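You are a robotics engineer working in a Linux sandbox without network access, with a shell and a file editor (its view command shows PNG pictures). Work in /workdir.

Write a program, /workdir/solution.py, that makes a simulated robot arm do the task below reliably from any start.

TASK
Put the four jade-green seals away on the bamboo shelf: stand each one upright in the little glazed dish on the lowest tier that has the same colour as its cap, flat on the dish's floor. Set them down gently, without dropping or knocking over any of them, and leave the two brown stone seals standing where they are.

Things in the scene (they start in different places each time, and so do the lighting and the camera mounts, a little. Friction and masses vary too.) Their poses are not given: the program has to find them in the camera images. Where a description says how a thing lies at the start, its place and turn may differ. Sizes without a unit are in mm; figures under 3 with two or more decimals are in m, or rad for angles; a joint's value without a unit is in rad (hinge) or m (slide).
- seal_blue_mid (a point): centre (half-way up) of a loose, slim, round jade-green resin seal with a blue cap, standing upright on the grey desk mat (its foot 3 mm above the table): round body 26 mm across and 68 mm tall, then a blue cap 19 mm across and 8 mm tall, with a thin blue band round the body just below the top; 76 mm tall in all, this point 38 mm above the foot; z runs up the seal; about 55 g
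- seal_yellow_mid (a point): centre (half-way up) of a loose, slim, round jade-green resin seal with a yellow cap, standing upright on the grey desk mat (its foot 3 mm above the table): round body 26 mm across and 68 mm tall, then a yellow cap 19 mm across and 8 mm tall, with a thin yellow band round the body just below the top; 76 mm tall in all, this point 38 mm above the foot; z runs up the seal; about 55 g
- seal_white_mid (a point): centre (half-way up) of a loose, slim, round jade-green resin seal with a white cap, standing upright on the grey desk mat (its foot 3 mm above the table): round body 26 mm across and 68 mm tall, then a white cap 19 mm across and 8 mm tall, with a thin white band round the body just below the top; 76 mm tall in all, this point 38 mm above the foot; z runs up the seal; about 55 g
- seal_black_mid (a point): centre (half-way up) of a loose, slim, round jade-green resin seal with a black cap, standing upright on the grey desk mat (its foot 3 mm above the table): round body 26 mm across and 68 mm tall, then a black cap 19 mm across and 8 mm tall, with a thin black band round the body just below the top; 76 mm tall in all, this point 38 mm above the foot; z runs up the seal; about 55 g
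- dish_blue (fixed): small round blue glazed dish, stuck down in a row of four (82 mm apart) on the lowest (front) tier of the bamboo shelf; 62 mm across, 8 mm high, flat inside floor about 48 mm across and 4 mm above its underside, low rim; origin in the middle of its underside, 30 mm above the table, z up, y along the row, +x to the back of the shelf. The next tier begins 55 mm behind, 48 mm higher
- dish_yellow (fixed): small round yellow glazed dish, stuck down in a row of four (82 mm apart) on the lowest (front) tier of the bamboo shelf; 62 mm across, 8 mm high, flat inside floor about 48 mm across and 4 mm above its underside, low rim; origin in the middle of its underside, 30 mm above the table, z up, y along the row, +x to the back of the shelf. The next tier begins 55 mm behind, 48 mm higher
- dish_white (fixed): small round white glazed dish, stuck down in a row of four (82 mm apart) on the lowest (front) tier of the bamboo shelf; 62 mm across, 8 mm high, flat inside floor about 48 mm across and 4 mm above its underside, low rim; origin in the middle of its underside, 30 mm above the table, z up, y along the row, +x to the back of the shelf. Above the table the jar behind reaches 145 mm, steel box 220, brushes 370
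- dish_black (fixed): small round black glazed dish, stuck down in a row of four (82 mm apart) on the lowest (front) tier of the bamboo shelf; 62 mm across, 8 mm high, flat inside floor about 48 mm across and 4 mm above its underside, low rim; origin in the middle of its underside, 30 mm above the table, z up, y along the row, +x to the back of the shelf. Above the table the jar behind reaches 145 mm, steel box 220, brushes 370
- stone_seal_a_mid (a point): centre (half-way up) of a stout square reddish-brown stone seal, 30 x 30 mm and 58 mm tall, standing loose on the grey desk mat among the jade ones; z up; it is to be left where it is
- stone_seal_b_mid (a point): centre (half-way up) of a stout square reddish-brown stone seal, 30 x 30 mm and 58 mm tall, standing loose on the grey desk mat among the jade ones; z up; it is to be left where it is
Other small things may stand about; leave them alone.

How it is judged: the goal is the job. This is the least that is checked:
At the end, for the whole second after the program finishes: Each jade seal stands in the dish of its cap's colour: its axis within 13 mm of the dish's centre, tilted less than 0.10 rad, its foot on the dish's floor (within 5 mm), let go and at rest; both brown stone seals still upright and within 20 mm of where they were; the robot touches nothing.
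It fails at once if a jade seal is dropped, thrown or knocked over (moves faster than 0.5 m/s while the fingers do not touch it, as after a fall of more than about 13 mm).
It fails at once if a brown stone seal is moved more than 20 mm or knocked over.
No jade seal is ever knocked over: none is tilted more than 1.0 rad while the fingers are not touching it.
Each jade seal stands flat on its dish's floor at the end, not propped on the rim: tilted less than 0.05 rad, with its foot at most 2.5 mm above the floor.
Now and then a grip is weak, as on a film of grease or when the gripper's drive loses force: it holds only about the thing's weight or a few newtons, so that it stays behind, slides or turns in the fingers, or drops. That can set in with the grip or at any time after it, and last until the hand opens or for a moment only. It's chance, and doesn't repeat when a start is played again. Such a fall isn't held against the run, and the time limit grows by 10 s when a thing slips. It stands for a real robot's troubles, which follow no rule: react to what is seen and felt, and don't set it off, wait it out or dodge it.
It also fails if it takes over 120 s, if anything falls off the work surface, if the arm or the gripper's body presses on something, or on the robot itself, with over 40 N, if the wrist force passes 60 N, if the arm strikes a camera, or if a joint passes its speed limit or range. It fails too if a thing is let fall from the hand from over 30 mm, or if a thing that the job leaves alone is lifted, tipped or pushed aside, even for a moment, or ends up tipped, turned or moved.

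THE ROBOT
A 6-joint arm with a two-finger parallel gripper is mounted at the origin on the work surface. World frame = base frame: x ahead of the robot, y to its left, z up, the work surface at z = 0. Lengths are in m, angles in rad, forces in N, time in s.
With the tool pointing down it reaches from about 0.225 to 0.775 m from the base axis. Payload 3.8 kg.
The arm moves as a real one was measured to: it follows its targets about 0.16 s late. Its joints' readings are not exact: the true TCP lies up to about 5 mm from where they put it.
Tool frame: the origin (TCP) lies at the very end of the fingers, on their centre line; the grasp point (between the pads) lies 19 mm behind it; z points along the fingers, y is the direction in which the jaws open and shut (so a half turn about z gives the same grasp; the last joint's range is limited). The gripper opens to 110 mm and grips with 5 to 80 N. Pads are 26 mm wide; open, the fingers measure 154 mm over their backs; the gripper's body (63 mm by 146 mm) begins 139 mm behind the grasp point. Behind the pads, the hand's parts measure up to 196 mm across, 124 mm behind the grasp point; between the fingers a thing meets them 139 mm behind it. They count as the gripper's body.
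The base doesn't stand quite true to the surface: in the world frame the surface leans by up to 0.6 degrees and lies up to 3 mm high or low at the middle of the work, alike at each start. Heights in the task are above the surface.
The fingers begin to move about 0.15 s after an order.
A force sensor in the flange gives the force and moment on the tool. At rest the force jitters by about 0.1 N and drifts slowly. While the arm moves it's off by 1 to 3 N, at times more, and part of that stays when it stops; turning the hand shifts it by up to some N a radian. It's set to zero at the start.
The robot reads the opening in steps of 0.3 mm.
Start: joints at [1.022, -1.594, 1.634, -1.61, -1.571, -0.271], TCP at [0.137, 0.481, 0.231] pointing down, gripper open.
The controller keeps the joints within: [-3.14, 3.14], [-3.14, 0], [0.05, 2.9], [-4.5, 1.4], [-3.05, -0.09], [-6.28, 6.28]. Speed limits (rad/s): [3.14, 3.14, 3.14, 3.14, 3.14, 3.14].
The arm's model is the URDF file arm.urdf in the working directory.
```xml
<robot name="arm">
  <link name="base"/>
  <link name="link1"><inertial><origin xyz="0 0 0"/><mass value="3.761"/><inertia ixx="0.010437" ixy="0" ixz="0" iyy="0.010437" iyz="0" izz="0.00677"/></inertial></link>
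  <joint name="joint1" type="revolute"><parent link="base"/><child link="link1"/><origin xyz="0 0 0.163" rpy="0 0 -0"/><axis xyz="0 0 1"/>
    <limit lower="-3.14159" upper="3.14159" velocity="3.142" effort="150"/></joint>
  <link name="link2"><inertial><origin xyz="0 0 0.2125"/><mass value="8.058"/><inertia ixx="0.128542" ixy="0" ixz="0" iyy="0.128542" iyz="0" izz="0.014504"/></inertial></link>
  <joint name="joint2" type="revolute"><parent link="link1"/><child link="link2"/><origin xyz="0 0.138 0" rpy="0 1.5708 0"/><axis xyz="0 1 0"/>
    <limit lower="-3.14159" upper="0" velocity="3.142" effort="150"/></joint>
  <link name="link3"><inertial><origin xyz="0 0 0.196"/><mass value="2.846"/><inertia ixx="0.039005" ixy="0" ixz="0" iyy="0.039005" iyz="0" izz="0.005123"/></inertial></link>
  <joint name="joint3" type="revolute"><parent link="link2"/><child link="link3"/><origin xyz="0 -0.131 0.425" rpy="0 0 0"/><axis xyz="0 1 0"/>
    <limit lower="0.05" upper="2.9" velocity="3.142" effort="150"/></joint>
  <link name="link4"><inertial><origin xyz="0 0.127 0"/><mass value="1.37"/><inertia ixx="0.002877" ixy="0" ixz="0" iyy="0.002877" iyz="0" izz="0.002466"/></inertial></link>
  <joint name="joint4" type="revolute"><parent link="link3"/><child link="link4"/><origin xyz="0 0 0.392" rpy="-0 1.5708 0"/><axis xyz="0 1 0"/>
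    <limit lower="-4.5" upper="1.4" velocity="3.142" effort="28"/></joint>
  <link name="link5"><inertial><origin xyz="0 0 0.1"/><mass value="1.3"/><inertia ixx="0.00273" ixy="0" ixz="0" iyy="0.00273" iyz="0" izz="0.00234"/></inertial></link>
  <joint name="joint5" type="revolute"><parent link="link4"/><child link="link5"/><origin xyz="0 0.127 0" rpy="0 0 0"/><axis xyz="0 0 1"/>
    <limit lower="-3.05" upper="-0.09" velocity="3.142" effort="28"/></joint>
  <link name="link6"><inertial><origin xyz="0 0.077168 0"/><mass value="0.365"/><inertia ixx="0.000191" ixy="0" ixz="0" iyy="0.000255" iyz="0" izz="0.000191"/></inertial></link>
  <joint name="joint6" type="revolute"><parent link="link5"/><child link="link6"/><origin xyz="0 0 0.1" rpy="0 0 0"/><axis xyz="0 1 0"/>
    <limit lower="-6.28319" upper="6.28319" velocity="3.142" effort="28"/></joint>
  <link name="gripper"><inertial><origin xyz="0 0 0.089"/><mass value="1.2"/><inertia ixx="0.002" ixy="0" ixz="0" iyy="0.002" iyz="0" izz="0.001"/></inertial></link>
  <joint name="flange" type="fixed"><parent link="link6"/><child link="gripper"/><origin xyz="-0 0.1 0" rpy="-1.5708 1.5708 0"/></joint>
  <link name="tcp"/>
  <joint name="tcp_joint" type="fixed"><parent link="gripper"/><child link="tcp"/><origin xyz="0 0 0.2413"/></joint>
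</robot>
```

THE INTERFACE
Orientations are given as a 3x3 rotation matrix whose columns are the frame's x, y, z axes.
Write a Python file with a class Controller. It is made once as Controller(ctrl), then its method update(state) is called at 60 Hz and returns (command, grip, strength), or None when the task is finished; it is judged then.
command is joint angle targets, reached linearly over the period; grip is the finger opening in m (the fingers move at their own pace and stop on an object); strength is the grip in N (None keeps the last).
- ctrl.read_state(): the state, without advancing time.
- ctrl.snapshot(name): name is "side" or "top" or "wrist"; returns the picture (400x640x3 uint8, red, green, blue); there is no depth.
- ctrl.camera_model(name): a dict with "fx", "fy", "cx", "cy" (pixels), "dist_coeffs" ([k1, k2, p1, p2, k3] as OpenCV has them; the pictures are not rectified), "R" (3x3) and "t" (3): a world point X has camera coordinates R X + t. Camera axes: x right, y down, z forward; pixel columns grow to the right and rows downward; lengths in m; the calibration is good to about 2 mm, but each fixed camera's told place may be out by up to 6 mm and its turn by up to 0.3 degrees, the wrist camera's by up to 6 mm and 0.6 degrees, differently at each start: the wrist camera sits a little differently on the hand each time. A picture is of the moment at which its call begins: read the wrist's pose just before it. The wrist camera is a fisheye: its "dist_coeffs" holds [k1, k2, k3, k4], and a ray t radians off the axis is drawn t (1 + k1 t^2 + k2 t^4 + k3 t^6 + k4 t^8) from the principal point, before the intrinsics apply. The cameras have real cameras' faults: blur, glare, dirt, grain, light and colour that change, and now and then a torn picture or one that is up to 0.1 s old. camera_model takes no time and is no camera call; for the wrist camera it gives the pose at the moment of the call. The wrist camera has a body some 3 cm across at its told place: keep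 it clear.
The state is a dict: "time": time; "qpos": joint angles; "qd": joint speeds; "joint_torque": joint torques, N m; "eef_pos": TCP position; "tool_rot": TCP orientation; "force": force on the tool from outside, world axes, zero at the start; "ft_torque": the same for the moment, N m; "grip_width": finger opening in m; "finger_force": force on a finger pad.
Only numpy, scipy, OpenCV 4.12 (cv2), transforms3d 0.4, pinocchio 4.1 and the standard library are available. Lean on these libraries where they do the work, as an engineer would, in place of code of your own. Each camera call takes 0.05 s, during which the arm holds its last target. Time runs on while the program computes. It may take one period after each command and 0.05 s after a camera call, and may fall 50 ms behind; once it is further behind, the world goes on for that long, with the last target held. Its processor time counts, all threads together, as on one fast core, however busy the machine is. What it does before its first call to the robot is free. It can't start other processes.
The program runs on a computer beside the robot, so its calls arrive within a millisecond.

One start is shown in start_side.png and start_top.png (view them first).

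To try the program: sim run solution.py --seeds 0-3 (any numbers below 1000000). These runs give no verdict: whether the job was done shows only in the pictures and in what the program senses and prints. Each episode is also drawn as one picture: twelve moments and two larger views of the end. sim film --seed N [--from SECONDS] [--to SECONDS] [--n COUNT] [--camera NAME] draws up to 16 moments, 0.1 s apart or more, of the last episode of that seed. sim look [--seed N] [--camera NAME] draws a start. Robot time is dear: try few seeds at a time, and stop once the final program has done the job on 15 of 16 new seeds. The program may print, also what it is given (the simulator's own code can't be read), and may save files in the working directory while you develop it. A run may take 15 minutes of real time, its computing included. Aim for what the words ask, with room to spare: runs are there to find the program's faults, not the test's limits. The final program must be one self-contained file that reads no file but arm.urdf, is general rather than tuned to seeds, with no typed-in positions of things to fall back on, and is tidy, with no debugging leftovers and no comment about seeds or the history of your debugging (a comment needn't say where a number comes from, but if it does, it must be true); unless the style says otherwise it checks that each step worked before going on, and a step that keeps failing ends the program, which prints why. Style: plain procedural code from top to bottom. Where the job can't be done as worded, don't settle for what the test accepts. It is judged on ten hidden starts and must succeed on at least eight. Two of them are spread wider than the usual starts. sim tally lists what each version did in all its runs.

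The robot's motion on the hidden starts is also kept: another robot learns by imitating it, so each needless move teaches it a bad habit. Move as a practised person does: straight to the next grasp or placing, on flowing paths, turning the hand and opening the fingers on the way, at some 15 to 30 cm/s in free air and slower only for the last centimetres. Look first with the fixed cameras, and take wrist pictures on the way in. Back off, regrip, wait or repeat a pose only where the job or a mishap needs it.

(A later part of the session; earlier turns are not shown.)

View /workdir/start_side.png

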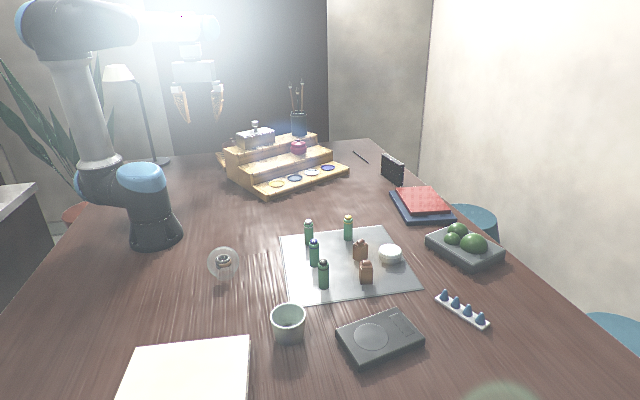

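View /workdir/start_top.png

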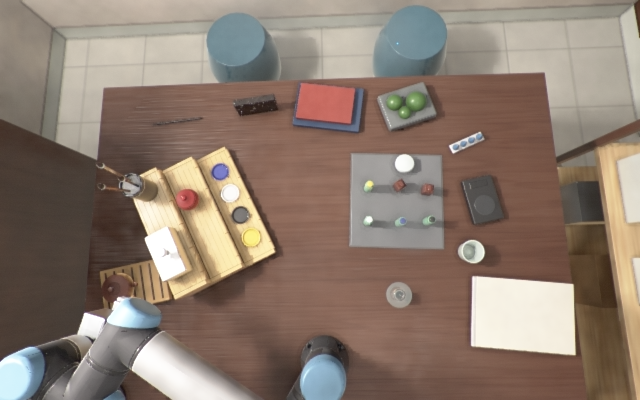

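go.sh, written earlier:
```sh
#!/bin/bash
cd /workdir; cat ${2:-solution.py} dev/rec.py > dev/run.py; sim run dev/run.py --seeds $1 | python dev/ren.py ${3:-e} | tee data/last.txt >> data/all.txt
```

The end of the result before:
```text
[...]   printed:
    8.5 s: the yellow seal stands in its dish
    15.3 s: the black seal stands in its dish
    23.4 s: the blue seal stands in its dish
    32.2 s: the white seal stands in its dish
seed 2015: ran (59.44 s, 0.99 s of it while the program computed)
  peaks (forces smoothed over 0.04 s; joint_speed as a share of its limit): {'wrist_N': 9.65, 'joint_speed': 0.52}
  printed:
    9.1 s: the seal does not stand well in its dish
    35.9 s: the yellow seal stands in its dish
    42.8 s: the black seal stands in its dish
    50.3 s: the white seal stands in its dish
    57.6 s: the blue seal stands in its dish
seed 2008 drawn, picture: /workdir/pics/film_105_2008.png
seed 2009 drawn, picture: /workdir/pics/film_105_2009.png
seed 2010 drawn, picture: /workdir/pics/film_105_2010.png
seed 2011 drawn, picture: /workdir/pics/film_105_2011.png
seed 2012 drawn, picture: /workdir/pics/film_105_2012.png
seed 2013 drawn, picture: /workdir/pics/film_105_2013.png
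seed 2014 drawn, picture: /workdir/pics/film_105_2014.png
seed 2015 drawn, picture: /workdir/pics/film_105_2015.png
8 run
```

```bash
cd /workdir; python3 -c "
import cv2,numpy as np
im=[cv2.imread(f'pics/film_105_{s}.png')[675:] for s in range(2008,2016)]
print(im[0].shape)
cv2.imwrite('pics/m1.png',np.vstack(im[:4]));cv2.imwrite('pics/m2.png',np.vstack(im[4:]))"; sim film --seed 2015 --from 6 --to 36 --n 16 --camera side; sim film --seed 2015 --from 6.5 --to 11 --n 16 --camera wrist
```

View /workdir/pics/film_105_2015.png

```text
(450, 1200, 3)
picture: /workdir/pics/part_2_2015.png
picture: /workdir/pics/part_3_2015.png
```

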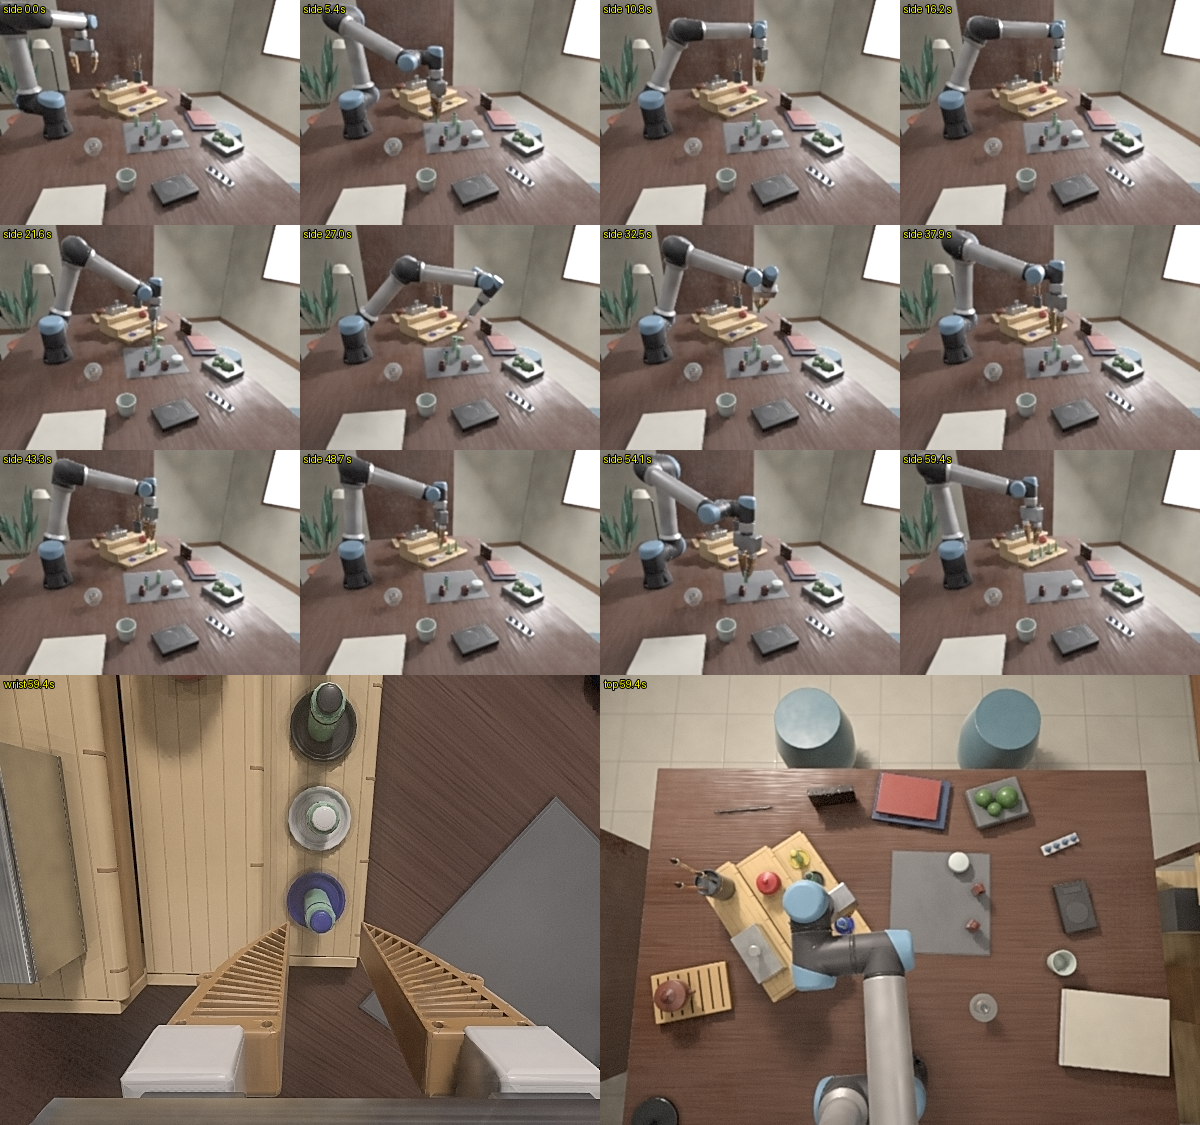

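View /workdir/pics/part_3_2015.png

View /workdir/pics/part_2_2015.png

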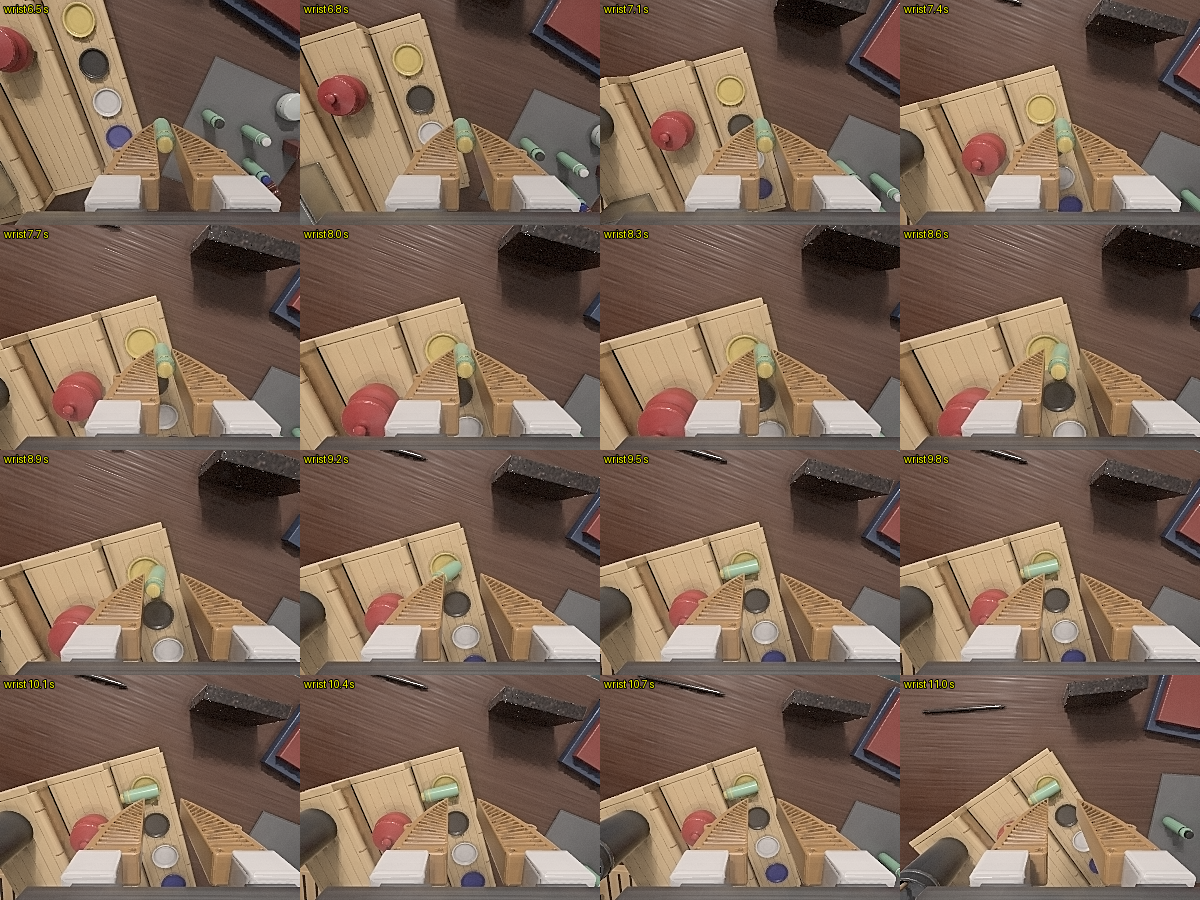

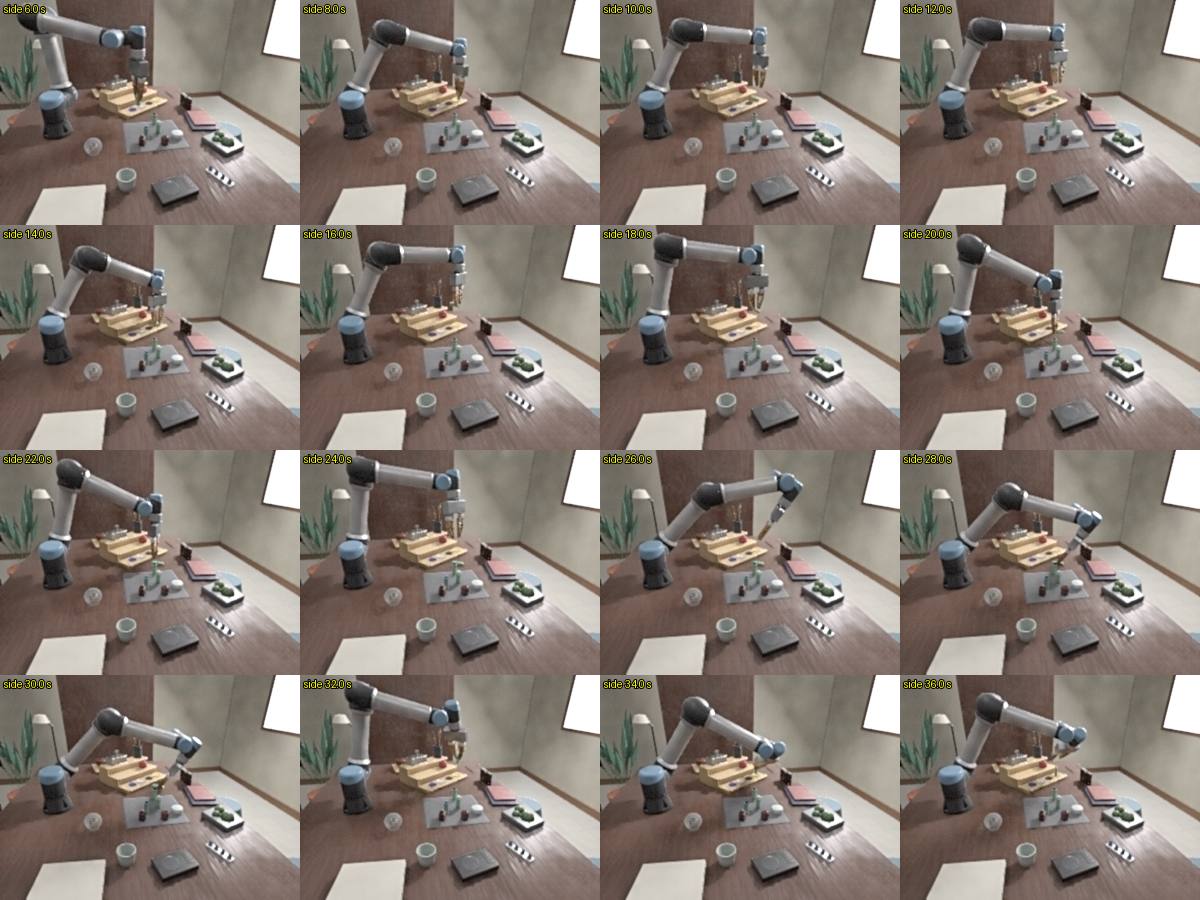

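```bash
cd /workdir; cat dev/go.sh; ls dev data | head -80; sed -n 1,620p solution.py
```

```bash
cd /workdir; sed -n 620,1261p solution.py | head -c 29000
```

```bash
cd /workdir; diff solution.py dev/v2_debug.py; cat dev/rec.py 2>/dev/null
```

```text
#!/bin/bash
cd /workdir; cat ${2:-solution.py} dev/rec.py > dev/run.py; sim run dev/run.py --seeds $1 | python dev/ren.py ${3:-e} | tee data/last.txt >> data/all.txt
data:
all.txt
d10.pkl
d101.pkl
d102.pkl
d109.pkl
d115.pkl
d12.pkl
d14.pkl
d7.pkl
d8.pkl
e0.pkl
e1.pkl
e105.pkl
e11.pkl
e114.pkl
e116.pkl
e117.pkl
e125.pkl
e126.pkl
e13.pkl
e15.pkl
e2.pkl
e3.pkl
e5.pkl
e6.pkl
e9.pkl
last.txt
p0.pkl
p18.pkl
p2.pkl
r1.pkl
r12.pkl
r16.pkl
r4.pkl
s0.pkl
s1.pkl
s10.pkl
s100.pkl
s101.pkl
s102.pkl
s103.pkl
s104.pkl
s105.pkl
s106.pkl
s107.pkl
s108.pkl
s109.pkl
s11.pkl
s110.pkl
s111.pkl
s112.pkl
s113.pkl
s114.pkl
s115.pkl
s116.pkl
s117.pkl
s118.pkl
s119.pkl
s12.pkl
s120.pkl
s121.pkl
s122.pkl
s123.pkl
s124.pkl
s125.pkl
s126.pkl
s127.pkl
s128.pkl
s129.pkl
s13.pkl
s130.pkl
s131.pkl
s14.pkl
s15.pkl
s16.pkl
s17.pkl
s18.pkl
s19.pkl
s2.pkl
"""Stand the four jade seals in the dishes of their caps' colours.

The fixed cameras give the layout. The wrist camera, its place on the hand corrected by the look of the
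fingers, refines each target on the way in. Motion is a sum of overlapping smooth strokes, so corrections
blend in without a stop. The job is one generator that yields a command each period.
"""
import itertools
from types import SimpleNamespace

import cv2
import numpy as np
import pinocchio as pin
from scipy.optimize import least_squares, linear_sum_assignment
from scipy.spatial.transform import Rotation

cv2.setNumThreads(1)

# The things.
COLOURS = ("blue", "yellow", "white", "black")
MAT_Z = 0.003
SEAL_R, BODY_H, CAP_R, SEAL_H = 0.013, 0.068, 0.0095, 0.076
STONE_R, STONE_H = 0.021, 0.058
DISH_R, DISH_PITCH, DISH_FLOOR_Z, DISH_RIM_Z = 0.031, 0.082, 0.034, 0.038
BOX_TOP_Z = 0.22

# The shelf's tiers: how far behind the row of dishes each begins, and its height.
TIERS = ((-0.052, 0.030), (0.055, 0.078), (0.16, 0.126))
SHELF_LOADED = (0.030, 0.145, 0.37)  # the tiers' heights with the jar and the brushes
SHELF_HALF_LENGTH, SHELF_BACK = 0.195, 0.27

# The hand. FINGER_BACK pairs a distance from the fingertip with the finger's thickness there.
PAD_HALF = 0.013
FINGER_BACK = np.array([[0, 11, 21, 31, 41, 51, 61, 80, 120], [1, 8, 13.5, 18, 22, 25.5, 28.5, 33, 42]]) / 1000
OPENING, GRIP_FORCE = 0.05, 15.0
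GRASP_H = 0.032  # fingertips above the foot of a held seal
TOUCH_FORCE, BUMP_FORCE = 2.0, 5.0

# The checks.
TRIES = 5
SEEN = 0.2  # least score of an outline that counts as a seal
CENTRED = 0.009  # farthest that a seal may stand from the middle of its dish

# The motion. A pose is the TCP's x, y, z, the heading of the tool's x axis, and the pitch about its y axis.
PERIOD, LAG = 1 / 60, 0.17
SPEED, TURN_SPEED, CREEP = 0.19, 0.9, 0.012
EMPTY_Z, CARRY_Z, SEARCH_Z = 0.15, 0.165, 0.19
UP = np.array([0.0, 0.0, 1.0])

# The plan view that whole pictures are mapped onto.
CELL = 0.003
PLAN = np.stack(np.meshgrid(np.arange(0.0, 0.81, CELL), np.arange(-0.66, 0.66, CELL), indexing="ij"), -1)
IN_REACH = np.abs(np.linalg.norm(PLAN, axis=-1) - 0.5) < 0.3

ARC_POINTS = 11  # points on each end of a cylinder's outline


class Mishap(Exception):
    """A step went wrong, and may be tried again."""


class Failure(Exception):
    """The job cannot go on."""


# ---------------------------------------------------------------- geometry

def at_height(xy, z):
    xy = np.asarray(xy, float)
    shape = np.broadcast_shapes(xy.shape[:-1], np.shape(z))
    return np.concatenate([np.broadcast_to(xy, shape + (2,)), np.broadcast_to(z, shape)[..., None]], -1)


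def length(v):
    return np.linalg.norm(v, axis=-1)


def unit(v):
    return v / length(v)[..., None]


def heading(angle):
    return np.stack([np.cos(angle), np.sin(angle)], -1)


def bearing(v):
    return np.arctan2(v[1], v[0])


def nearest_turn(angle, to, period=2 * np.pi):
    """The equivalent of an angle that is nearest to another."""
    return to + (angle - to + period / 2) % period - period / 2


def circle(count):
    return heading(np.arange(count) * 2 * np.pi / count)


def square_grid(half, step):
    ticks = np.arange(-half, half + step / 2, step)
    return np.stack(np.meshgrid(ticks, ticks, indexing="ij"), -1).reshape(-1, 2)


def tool_rotation(yaw, pitch):
    return Rotation.from_euler("ZYX", [yaw, pitch, np.pi]).as_matrix()


# ---------------------------------------------------------------- pictures

def project(cam, points):
    """Pixels of world points; written out because OpenCV's version is slow on large arrays."""
    c = (points @ cam["R"].T + cam["t"]).astype(np.float32)
    k = np.float32(cam["dist_coeffs"])
    if len(k) == 4:
        r = np.hypot(c[..., 0], c[..., 1]) + np.float32(1e-9)
        t = np.arctan2(r, c[..., 2])
        t2 = t * t
        scale = t * (1 + t2 * (k[0] + t2 * (k[1] + t2 * (k[2] + t2 * k[3])))) / r
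        u, v = c[..., 0] * scale, c[..., 1] * scale
    else:
        x, y = c[..., 0] / c[..., 2], c[..., 1] / c[..., 2]
        r2 = np.minimum(x * x + y * y, 1.5)
        scale = 1 + r2 * (k[0] + r2 * (k[1] + r2 * k[4]))
        u = x * scale + 2 * k[2] * x * y + k[3] * (r2 + 2 * x * x)
        v = y * scale + 2 * k[3] * x * y + k[2] * (r2 + 2 * y * y)
    return np.stack([u * cam["fx"] + cam["cx"], v * cam["fy"] + cam["cy"]], -1).astype(np.float32)


def lookup(image, pixels):
    """Interpolated values at an array of pixels of any shape."""
    count = pixels.size // 2
    rows = np.zeros((count // 512 + 1, 512, 2), np.float32)
    rows.reshape(-1, 2)[:count] = pixels.reshape(-1, 2)
    values = cv2.remap(image, rows, None, cv2.INTER_LINEAR, borderMode=cv2.BORDER_REPLICATE)
    return values.reshape((-1,) + image.shape[2:])[:count].reshape(pixels.shape[:-1] + image.shape[2:])


def sample(image, cam, points):
    return lookup(image, project(cam, points))


def camera_place(cam):
    return -cam["R"].T @ cam["t"]


def log_colour(picture):
    """Logarithmic colour, in which a change of the light is only an offset."""
    smooth = cv2.GaussianBlur(picture.astype(np.float32), (0, 0), 0.7)
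    return cv2.log(smooth + np.float32(4 + 0.12 * smooth[::8, ::8].mean()))


def greenness(colour):
    return colour @ np.float32([-0.7, 1.0, -0.3])


def redness(colour):
    return colour @ np.float32([1.0, -1.0, 0.0])


def blueness(colour):
    return colour @ np.float32([-0.5, -0.5, 1.0])


def lightness(colour):
    return colour @ np.float32([0.5, 0.5, 0.0])


def disc(radius):
    size = 2 * round(radius / CELL) + 1
    return cv2.getStructuringElement(cv2.MORPH_ELLIPSE, (size, size))


def plan_pixels(xy):
    return np.float32((xy - PLAN[0, 0])[..., ::-1] / CELL)


def sorted_ring(plan, radius):
    """For each cell of a plan view, the values at eight places around it, in rising order."""
    return np.sort([np.roll(plan, np.int32(np.round(step * radius / CELL)), (0, 1)) for step in circle(8)], 0)


def peaks(score, count, spacing):
    """Places of the best separate maxima of a plan-view score."""
    score, found = score.astype(np.float32), []
    for _ in range(count):
        i, j = np.unravel_index(score.argmax(), score.shape)
        found.append(PLAN[i, j])
        cv2.circle(score, (int(j), int(i)), round(spacing / CELL), -1e6, -1)
    return np.array(found)


# ---------------------------------------------------------------- the layout

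def fixed_view(arm, name, count=3):
    pictures = [arm.ctrl.snapshot(name) for _ in range(count)]
    return SimpleNamespace(colour=log_colour(np.median(pictures, 0)), cam=arm.ctrl.camera_model(name), clear=None)


def plan_view(view, z):
    return sample(view.colour, view.cam, at_height(PLAN, z))


def grey_areas(view):
    """Plan mask of the wide grey areas on the brown table."""
    red = cv2.blur(redness(plan_view(view, MAT_Z)), (3, 3))
    grey = np.uint8(red < np.percentile(red[IN_REACH], [5, 60]).mean())
    grey = cv2.morphologyEx(grey, cv2.MORPH_CLOSE, disc(0.024))
    core = cv2.distanceTransform(grey, cv2.DIST_L2, 5) * CELL > 0.085
    near_core = cv2.distanceTransform(np.uint8(~core), cv2.DIST_L2, 5) * CELL < 0.11
    return near_core & (cv2.dilate(grey, disc(0.009)) > 0) & IN_REACH


def find_mat(top, side):
    """Plan mask of the desk mat. The side view fills in what glare hides from above."""
    mat = grey_areas(top)
    if not mat.any():
        raise Failure("the desk mat is not in view")
    beside = cv2.distanceTransform(np.uint8(~mat), cv2.DIST_L2, 5) * CELL < 0.13
    return mat | (beside & (cv2.erode(np.uint8(grey_areas(side)), disc(0.021)) > 0))


def find_seals(top, side, mat):
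    """The four jade seals' places as seen from above (small spots) and from the side (green columns), and how
    clear each is."""
    places = PLAN[mat]
    green = greenness(side.colour)
    green -= np.median(sample(green, side.cam, at_height(places, MAT_Z)))
    toward = camera_place(side.cam) - at_height(places, MAT_Z)
    faces = places + 0.75 * SEAL_R * unit(toward[:, :2])
    column = project(side.cam, at_height(faces[:, None], MAT_Z + np.linspace(0.0, BODY_H, 10)))
    level = np.sort(np.median(lookup(green, column), 1))[-40]
    if level < 0.04:
        raise Failure("no jade seals are in view")
    radius = np.float32(SEAL_R * side.cam["fx"] / length(toward))
    body = column[:, :, None] + radius[:, None, None, None] * np.float32([[-0.7, 0], [0, 0], [0.7, 0]])

    plan = plan_view(top, MAT_Z + 0.7 * SEAL_H) - 1.5
    change = plan - cv2.medianBlur(np.uint8(np.clip(plan * 60, 0, 255)), 21).astype(np.float32) / 60
    light = change.mean(-1)
    spots = length(change - light[..., None]) + 0.15 * np.abs(light) + greenness(change) - np.abs(redness(change)) / 4
    spots = cv2.GaussianBlur(spots, (0, 0), 2.5)
    spots = np.clip(spots / np.percentile(spots[mat], 98.5), 0, 1.5)
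    support = cv2.dilate(spots, disc(0.012))[mat].clip(0, 0.7)

    # Each seal in turn is put where it explains most of the green that the others leave.
    evidence = np.sqrt(np.clip(green / level - 0.08, 0, 0.9)) * 1.5 - 0.6
    chosen, clearness = {}, np.zeros(4)
    for seal in list(range(4)) * 3:
        left, free = evidence.copy(), np.ones(len(places), bool)
        for other, index in chosen.items():
            if other != seal:
                ends = np.int32(np.round(column[index, [0, -1]]))
                cv2.line(left, tuple(ends[0]), tuple(ends[1]), -0.1, round(2 * radius[index]) + 1)
                free &= length(places - places[index]) > 0.042
        gain = lookup(left, body).mean((1, 2)) + 0.6 * support
        chosen[seal] = np.argmax(np.where(free, gain, -9))
        clearness[seal] = gain[chosen[seal]]
    from_side = places[list(chosen.values())]

    # The two cameras are out by different amounts: pair the columns with their spots, together and then singly.
    shifts = square_grid(0.024, 0.002)
    fit = lookup(spots, plan_pixels(from_side + shifts[:, None])).sum(1)
    offset = shifts[np.argmax(fit - 500 * (shifts ** 2).sum(1))]
    shifts = square_grid(0.012, 0.001)
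    fit = lookup(spots, plan_pixels(from_side + offset + shifts[:, None]))
    own = shifts[np.argmax(fit - 2000 * (shifts ** 2).sum(1)[:, None], 0)]
    return from_side + offset + own, from_side, clearness


def rough_cap_scores(view, places):
    """How well each cap in a fixed camera's picture suits each of COLOURS, judged against the other caps."""
    caps = project(view.cam, at_height(places, MAT_Z + SEAL_H - 0.002))
    colours = lookup(view.colour, caps[:, None] + np.float32(square_grid(1.0, 1.0))).mean(1)
    blue, light = blueness(colours), lightness(colours)
    blue, light = (blue - np.median(blue)) / (np.ptp(blue) + 0.03), (light - light.mean()) / (np.ptp(light) + 0.03)
    return np.stack([blue, -blue, (light - np.abs(blue)) / 2, (-light - np.abs(blue)) / 2], 1)


def find_stones(top, mat, seals):
    """Places of the two reddish-brown stone seals on the mat."""
    red = redness(plan_view(top, 0.7 * STONE_H))
    score = cv2.blur(red, (7, 7)) - sorted_ring(red, 0.033)[5]
    among_seals = length(PLAN - seals.mean(0)) < 0.27
    return peaks(np.where(mat & among_seals, score, -1), 2, 0.04)


def find_pot(top, mat, seals):
    """Place of the low white pot that shares the mat."""
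    light = lightness(plan_view(top, 0.03))
    score = cv2.blur(light, (13, 13)) - sorted_ring(light, 0.04)[7]
    return peaks(np.where(mat & (length(PLAN - seals.mean(0)) < 0.27), score, -1), 1, 0.04)[0]


def dish_evidence(view, slack):
    """Plan-view scores, one for each of COLOURS, for a dish with even, light bamboo around it."""
    pixels = project(view.cam, at_height(PLAN, DISH_FLOOR_Z))
    plan = cv2.blur(lookup(view.colour, pixels), (3, 3))
    both = np.dstack([lightness(plan), blueness(plan)])
    ring = sorted_ring(both, 0.041)
    light, blue = np.moveaxis(cv2.blur(both, (13, 13)) - ring[3:5].mean(0), -1, 0)
    score = np.dstack([np.minimum(blue - 0.3 * np.abs(light), -2 * light),
                       -blue - np.abs(light),
                       blue - 3 * np.maximum(-light - 0.05, 0),
                       -light - 0.7 * np.maximum(blue - 0.3, 0)])
    uneven = (ring[6] - ring[1]).sum(-1) + 2 * np.maximum(np.median(both[IN_REACH][:, 0]) - ring[2, ..., 0], 0)
    score = np.sign(score) * (np.sqrt(np.abs(score) + 0.02) - np.sqrt(0.02)) - 0.6 * uneven.clip(0, 1)[..., None]
    if view.clear is not None:
        score *= cv2.erode(lookup(view.clear, pixels), disc(DISH_R))[..., None]
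    return cv2.dilate(np.float32(score), disc(slack))


def find_dishes(evidence):
    """Centres of the dishes, in the order of COLOURS: the row of four that suits the evidence best."""
    steps = heading(np.radians(np.arange(180.0)))[:, None] * DISH_PITCH * np.arange(-3, 4)[:, None]
    orders = np.array(list(itertools.permutations(range(4))))
    slots = orders - orders[:, :1] + 3
    best, row = 0.0, None
    for blue in peaks(np.where(IN_REACH, evidence[..., 0], -9), 5, 0.05):
        lines = (blue + square_grid(0.006, 0.003)[:, None, None] + steps).reshape(-1, 7, 2)
        fit = lookup(evidence, plan_pixels(lines))[:, slots, np.arange(4)].sum(-1)
        line, order = np.unravel_index(fit.argmax(), fit.shape)
        if fit.max() > best:
            best, row = fit.max(), lines[line, slots[order]]
    if row is None:
        raise Failure("the row of dishes is not in view")
    return row


def survey(arm):
    """The scene as the fixed cameras show it. Things to keep clear of are rows of x, y, radius and height."""
    top, side = fixed_view(arm, "top"), fixed_view(arm, "side")
    mat = find_mat(top, side)
    from_top, from_side, clearness = find_seals(top, side, mat)
    top_error = np.mean(from_side - from_top, 0) / 2
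    places = from_top + top_error
    caps = 0.6 * (rough_cap_scores(top, from_top) + rough_cap_scores(side, from_side))
    things = [[*(stone + top_error), STONE_R, MAT_Z + STONE_H] for stone in find_stones(top, mat, places)]
    things.append([*(find_pot(top, mat, places) + top_error), 0.032, 0.036])
    seals = [SimpleNamespace(foot=at_height(place, MAT_Z), axis=UP, surveyed=place, clearness=clear, sightings=[],
                             cap=cap, lost=False, dish=None) for place, clear, cap in zip(places, clearness, caps)]
    evidence = dish_evidence(top, 0.0) + 0.6 * dish_evidence(side, 0.009)
    return SimpleNamespace(seals=seals, things=np.array(things), survey_errors=[], clutter=np.zeros((0, 2)),
                           mat=mat, middle=places.mean(0),
                           first_views={"top": top, "side": side}, passing_views=[],
                           dishes=find_dishes(evidence), dish_evidence=evidence, dish_sightings=[])


def standing(seal):
    return seal.axis[2] > 0.9


def waiting(scene):
    return [seal for seal in scene.seals if seal.dish is None]


def obstacles(scene, seal):
    """Rows of x, y, radius and height for the loose things other than the given seal."""
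    error = np.median(scene.survey_errors, 0) if scene.survey_errors else np.zeros(2)
    rows = list(scene.things + [*error, 0, 0])
    for other in scene.seals:
        if other is not seal:
            place = other.foot[:2] + (0.0 if other.surveyed is None else error)
            rows.append([*place, SEAL_R, other.foot[2] + SEAL_H])
    return np.array(rows)


def shelf_back(scene):
    """Unit vector from the row of dishes to the back of the shelf, away from the mat."""
    back = heading(bearing(scene.dishes[0] - scene.dishes[1]) + np.pi / 2)
    return back * np.sign(back @ (scene.dishes[0] - scene.middle))


def shelf_height(scene, xy, heights=tuple(height for _, height in TIERS), margin=0.0):
    """Height of the shelf at some places; zero beside it."""
    back = shelf_back(scene)
    offset = xy - scene.dishes.mean(0)
    depth, along = offset @ back, offset @ [back[1], -back[0]]
    tier = np.searchsorted([front - margin for front, _ in TIERS] + [SHELF_BACK], depth)
    return np.array([0.0, *heights, 0.0])[tier] * (np.abs(along) < SHELF_HALF_LENGTH + margin)


def ground_height(scene, xy):
    """Height of what a seal would rest on at a place."""
    if length(scene.dishes - xy).min() < DISH_R:
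        return DISH_FLOOR_Z
    on_mat = lookup(np.float32(scene.mat), plan_pixels(xy)) > 0.5
    return float(shelf_height(scene, xy)) or MAT_Z * float(on_mat)


# ---------------------------------------------------------------- outlines in wrist pictures

def steps_across(image, cam, points, outward, moves, gap):
    """For each move of an outline, by how much the image steps down from its inside to its outside."""
    probes = project(cam, points + 0.005 * np.vstack([np.eye(3), -np.eye(3), np.zeros(3)])[:, None])
    slopes = (probes[:3] - probes[3:6]) * np.float32(100)
    normals = np.float32(gap * unit(np.einsum("pk,kpu->pu", outward, slopes)))
    moved = probes[6] + (np.float32(moves) @ slopes.reshape(3, -1)).reshape(len(moves), -1, 2)
    return lookup(image, moved - normals) - lookup(image, moved + normals)


def soft_mean(steps, scale):
    """Mean along an outline in which no one strong edge outweighs the rest."""
    return (steps / (np.abs(steps) + np.float32(scale))).mean(1)


def summit(moves, scores):
    """Centre of the top of a score's hill."""
    weights = np.maximum(scores - scores.max() + 0.05 * abs(scores.max()) + 1e-6, 0)
    return weights @ moves / weights.sum()


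def fit_sideways(score, place, reach):
    """Best place within reach by score(place, moves, gap), and how far its score stands above the usual."""
    moves = at_height(square_grid(reach, 0.002), 0.0)
    coarse = score(place, moves, 2.2)
    place = place + moves[coarse.argmax()]
    moves = at_height(square_grid(0.0025, 0.0005), 0.0)
    fine = score(place, moves, 1.5)
    return place + summit(moves, fine), fine.max() - np.median(coarse)


def cylinder_outline(cam, start, axis, radius, span, side_count):
    """Points on the silhouette of a cylinder, and their outward directions."""
    sight = unit(start + axis * span / 2 - camera_place(cam))
    across = unit(np.cross(axis, sight))
    away = np.cross(across, axis) * (1.0 if axis @ sight < 0 else -1.0)
    angles = np.linspace(0.15, np.pi - 0.15, ARC_POINTS)
    radial = heading(angles) @ [across, away]
    arc_normals = unit(np.outer(np.cos(angles) * abs(axis @ sight), across)
                       + np.outer(np.sin(angles), unit(axis - sight * (axis @ sight))))
    line = start + np.outer(np.linspace(0.05, 0.95, side_count), span * axis)
    points = [line + radius * across, line - radius * across,
              start + span * axis + radius * radial, start - radius * radial]
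    outward = [np.tile(across, (side_count, 1)), np.tile(-across, (side_count, 1)), arc_normals, -arc_normals]
    return np.vstack(points), np.vstack(outward)


def fit_seal(view, foot, axis, reach):
    """Foot and score of the seal that best fits: a green body, with edges of any colour around body and cap."""
    patch = sample(view.colour, view.cam, foot + axis * BODY_H / 2 + at_height(square_grid(0.03, 0.003), 0.0))
    contrast = np.clip(2.5 * patch.std(0).mean(), 0.08, 0.4)

    def scores(at, moves, gap):
        body = cylinder_outline(view.cam, at, axis, SEAL_R, BODY_H - 0.003, 9)
        cap = cylinder_outline(view.cam, at + BODY_H * axis, axis, CAP_R, SEAL_H - BODY_H - 0.001, 2)
        steps = steps_across(view.colour, view.cam, *map(np.vstack, zip(body, cap)), moves, gap)
        green, edges = -redness(steps), np.sqrt((steps * steps) @ np.ones(3, np.float32))
        body_edge, cap_base = green[:, :len(body[0])], green[:, -ARC_POINTS:]
        return (0.5 * soft_mean(body_edge, contrast / 8) - 0.12 * soft_mean(cap_base, contrast / 8)
                + 0.8 * soft_mean(edges, contrast / 2))

    return fit_sideways(scores, foot, reach)


def finger_outline(width):
    """Points on the fingers' edges in the tool frame, and their outward directions."""
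    depth = np.linspace(0.003, 0.06, 16)
    face = np.full(16, width / 2 + 0.0007)
    points = np.vstack([np.stack([np.full(16, PAD_HALF), face, -depth], 1),
                        np.stack([np.full(16, -PAD_HALF), face + np.interp(depth, *FINGER_BACK), -depth], 1),
                        np.linspace([-0.01, face[0], 0], [0.01, face[0], 0], 10)])
    outward = np.repeat([[0.3, -1, 0], [-1, 0.5, 0], [0, -1, 0]], [16, 16, 10], 0)
    return np.vstack([points, points * [1, -1, 1]]), np.vstack([outward, outward * [1, -1, 1]])


def mount_offsets():
    return at_height(square_grid(0.012, 0.001)[:, None], np.arange(-0.009, 0.0091, 0.003)).reshape(-1, 3)


def correct_mount(arm, view):
    """Add a picture to the evidence of how far the wrist camera sits from its told place."""
    offsets = mount_offsets()
    orange = view.colour @ np.float32([0.0, 1.0, -1.0])
    steps = steps_across(orange, view.told_cam, *finger_outline(view.width), offsets, 1.5)
    arm.mount_scores += soft_mean(steps, 0.1)
    arm.mount = summit(offsets, arm.mount_scores)


def blot_out(mask, cam, points):
    cv2.fillConvexPoly(mask, cv2.convexHull(np.int32(project(cam, np.array(points)))), 0.0)


def blot_out_seal(mask, cam, foot, axis, margin):
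    blot_out(mask, cam, cylinder_outline(cam, foot - margin * axis, axis, SEAL_R + margin, SEAL_H + 2 * margin, 2)[0])


def clear_of_hand(tool_cam, width, shape):
    """Mask of the part of a wrist picture that neither the fingers nor the border spoil."""
    clear = np.zeros(shape, np.float32)
    clear[4:-4, 4:-4] = 1
    for side in (-1, 1):
        blot_out(clear, tool_cam, [[x, side * (width / 2 + y), 0.002 - depth] for depth, thickness in FINGER_BACK.T
                                   for x in (-PAD_HALF - 0.002, PAD_HALF) for y in (-0.001, thickness + 0.003)])
    return clear


def in_view(view, points):
    return sample(view.clear, view.cam, points) > 0.5


def robust_fit(sightings, predict, start):
    """Parameters whose predicted places suit the (place, doubt) sightings, a few of which may be wrong."""
    places, doubts = np.array([s[0] for s in sightings]), np.array([s[1] for s in sightings])
    return least_squares(lambda p: ((predict(p) - places) / doubts[:, None]).ravel(), start, loss="soft_l1",
                         f_scale=0.5, x_scale=0.01, ftol=1e-4).x


def doubt(view, place):
    """Likely error of a place seen in a wrist picture: it grows with the hand's speed and distance."""
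    return 0.001 + 0.045 * view.speed + 0.015 * length(place[:2] - view.tcp[:2])


def cap_scores(view, foot, axis):
    """How well a seal's cap suits each of COLOURS, judged against its body and the ground."""
    sight = unit(foot - camera_place(view.cam))
    across = unit(np.cross(sight, axis))
    front = np.cross(across, axis) * -np.sign(np.cross(across, axis) @ sight)
    if axis[2] > 0.9:
        face = (SEAL_H - 0.002) * axis + square_grid(0.004, 0.002) @ [across, front]
    else:
        face = (SEAL_H - 0.004) * axis + 0.009 * front + square_grid(1.0, 0.5) @ [0.004 * across, 0.002 * axis]
    flank = 0.03 * axis + 0.012 * front + square_grid(1.0, 0.5) @ [0.007 * across, 0.018 * axis]
    around = 0.025 * at_height(circle(16), 0.0)
    cap, body, ground = (np.median(sample(view.colour, view.cam, foot + part), 0) for part in (face, flank, around))
    gain = 0.17 / (0.03 + np.clip(-redness(body - ground), 0.04, 0.14))  # makes up for washed-out pictures
    contrast = gain * (cap - (body + ground) / 2)
    blue, light = blueness(contrast), lightness(contrast) + 0.07
    scores = [blue - 0.13, -blue - 0.13, min(light, 0.25) - abs(blue), min(-light, 0.3) - abs(blue)]
    return np.clip(scores, -0.3, 0.3)


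def sight_seals(scene, view):
    """Refine the places and cap colours of the waiting, standing seals that a wrist picture shows."""
    for seal in waiting(scene):
        if seal.lost or not standing(seal) or not in_view(view, seal.foot + np.outer([0.0, SEAL_H], UP)).all():
            continue
        foot, score = fit_seal(view, seal.foot, UP, 0.018 if len(seal.sightings) > 2 else 0.028)
        if score > SEEN:
            seal.sightings.append((foot[:2], doubt(view, foot)))
            seal.foot = at_height(robust_fit(seal.sightings, lambda place: place, foot[:2]), foot[2])
            seal.cap += cap_scores(view, foot, UP) * 0.002 / doubt(view, foot)
            if seal.surveyed is not None:
                scene.survey_errors.append(foot[:2] - seal.surveyed)
                seal.surveyed = None


def sight_dishes(scene, view):
    """Refine the row of dishes by the rims of the empty ones that a wrist picture shows."""
    blue = blueness(view.colour)
    outward = at_height(circle(48), 0.0)
    for index, feature in enumerate((blue, -blue, blue, -lightness(view.colour))):
        centre = at_height(scene.dishes[index], DISH_RIM_Z - 0.002)
        shown = outward[in_view(view, centre + DISH_R * outward)]
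        if len(shown) < 20 or any(seal.dish == index for seal in scene.seals):
            continue

        def rim_scores(at, moves, gap):
            return soft_mean(steps_across(feature, view.cam, at + DISH_R * shown, shown, moves, gap), 0.05)

        centre, score = fit_sideways(rim_scores, centre, 0.016 if len(scene.dish_sightings) > 8 else 0.026)
        if score > 0.22:
            scene.dish_sightings.append((centre[:2], doubt(view, centre) / min(1.0, 2 * score), index))

    middle = scene.dishes.mean(0)
    sightings = scene.dish_sightings + [(place, 0.03, index) for index, place in enumerate(scene.dishes)]
    which = [index for _, _, index in sightings]

    def row(change):
        turn = change[2] / DISH_PITCH
        return middle + change[:2] + (scene.dishes - middle) @ [heading(turn), heading(turn + np.pi / 2)]

    scene.dishes = row(robust_fit(sightings, lambda change: row(change)[which], np.zeros(3)))


def review_dishes(scene):
    """Settle the order of the dishes with the wrist pictures taken in passing the shelf."""
    views = sorted(scene.passing_views, key=lambda v: -in_view(v, at_height(scene.dishes, DISH_RIM_Z)).sum())[:2]
    scene.dishes = find_dishes(scene.dish_evidence + sum(dish_evidence(view, 0.012) for view in views))
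    for view in views:
        sight_dishes(scene, view)
    scene.passing_views = []


def head_pattern(view, feet, axis):
    """Colours over the cap, shoulder and band of a held seal, for each of its possible feet in the tool frame."""
    across = np.array([0.0, 1.0, 0.0])
    front = np.array([-1.0, 0.0, 0.0])
    cap = SEAL_H * axis + square_grid(0.006, 0.002) @ [across, front]
    profile = ([(SEAL_R, h) for h in np.arange(0.046, 0.066, 0.002)] + [(0.0118, BODY_H), (0.0105, BODY_H)]
               + [(CAP_R, h) for h in (0.07, 0.073, 0.076)] + [(0.008, SEAL_H)])
    arc = heading(np.linspace(-0.6, 0.6, 7)) @ [front, across]
    points = np.vstack([cap] + [h * axis + r * arc for r, h in profile])
    colours = sample(view.colour, view.tool_cam, feet[:, None] + points)
    colours -= colours.mean(1, keepdims=True)
    colours -= 0.6 * colours.mean(2, keepdims=True)
    return unit(colours.reshape(len(feet), -1) + 1e-6)


def track_slide(view, hold):
    """Update how far the seal has slid out of the fingers, by the look of its head since the grasp."""
    if hold.pattern is None:
        return
    slides = np.r_[hold.slide, np.arange(-0.01, 0.044, 0.001)]
    match = head_pattern(view, hold.foot - np.outer(slides, hold.axis), hold.axis) @ hold.pattern
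    if match.max() > max(0.55, match[0] + 0.15):
        hold.slide = slides[match.argmax()]


def green_mask(scene, seal, view):
    """Greenness of a picture, and a mask of the part in which no other seal is known to be."""
    clear = np.ones(view.colour.shape[:2], np.float32) if view.clear is None else view.clear.copy()
    for other in scene.seals:
        if other is not seal and not other.lost:
            blot_out_seal(clear, view.cam, other.foot, other.axis, 0.012 if view.clear is None else 0.006)
    return greenness(view.colour), clear


def band_strength(view, foot, axis):
    """How clearly a lying seal shows its coloured band at the end taken for the top."""
    across = np.outer(np.linspace(-0.006, 0.006, 5), np.cross(axis, UP))
    line = foot + 0.012 * UP + np.outer(np.arange(0.049, 0.067, 0.001), axis)
```

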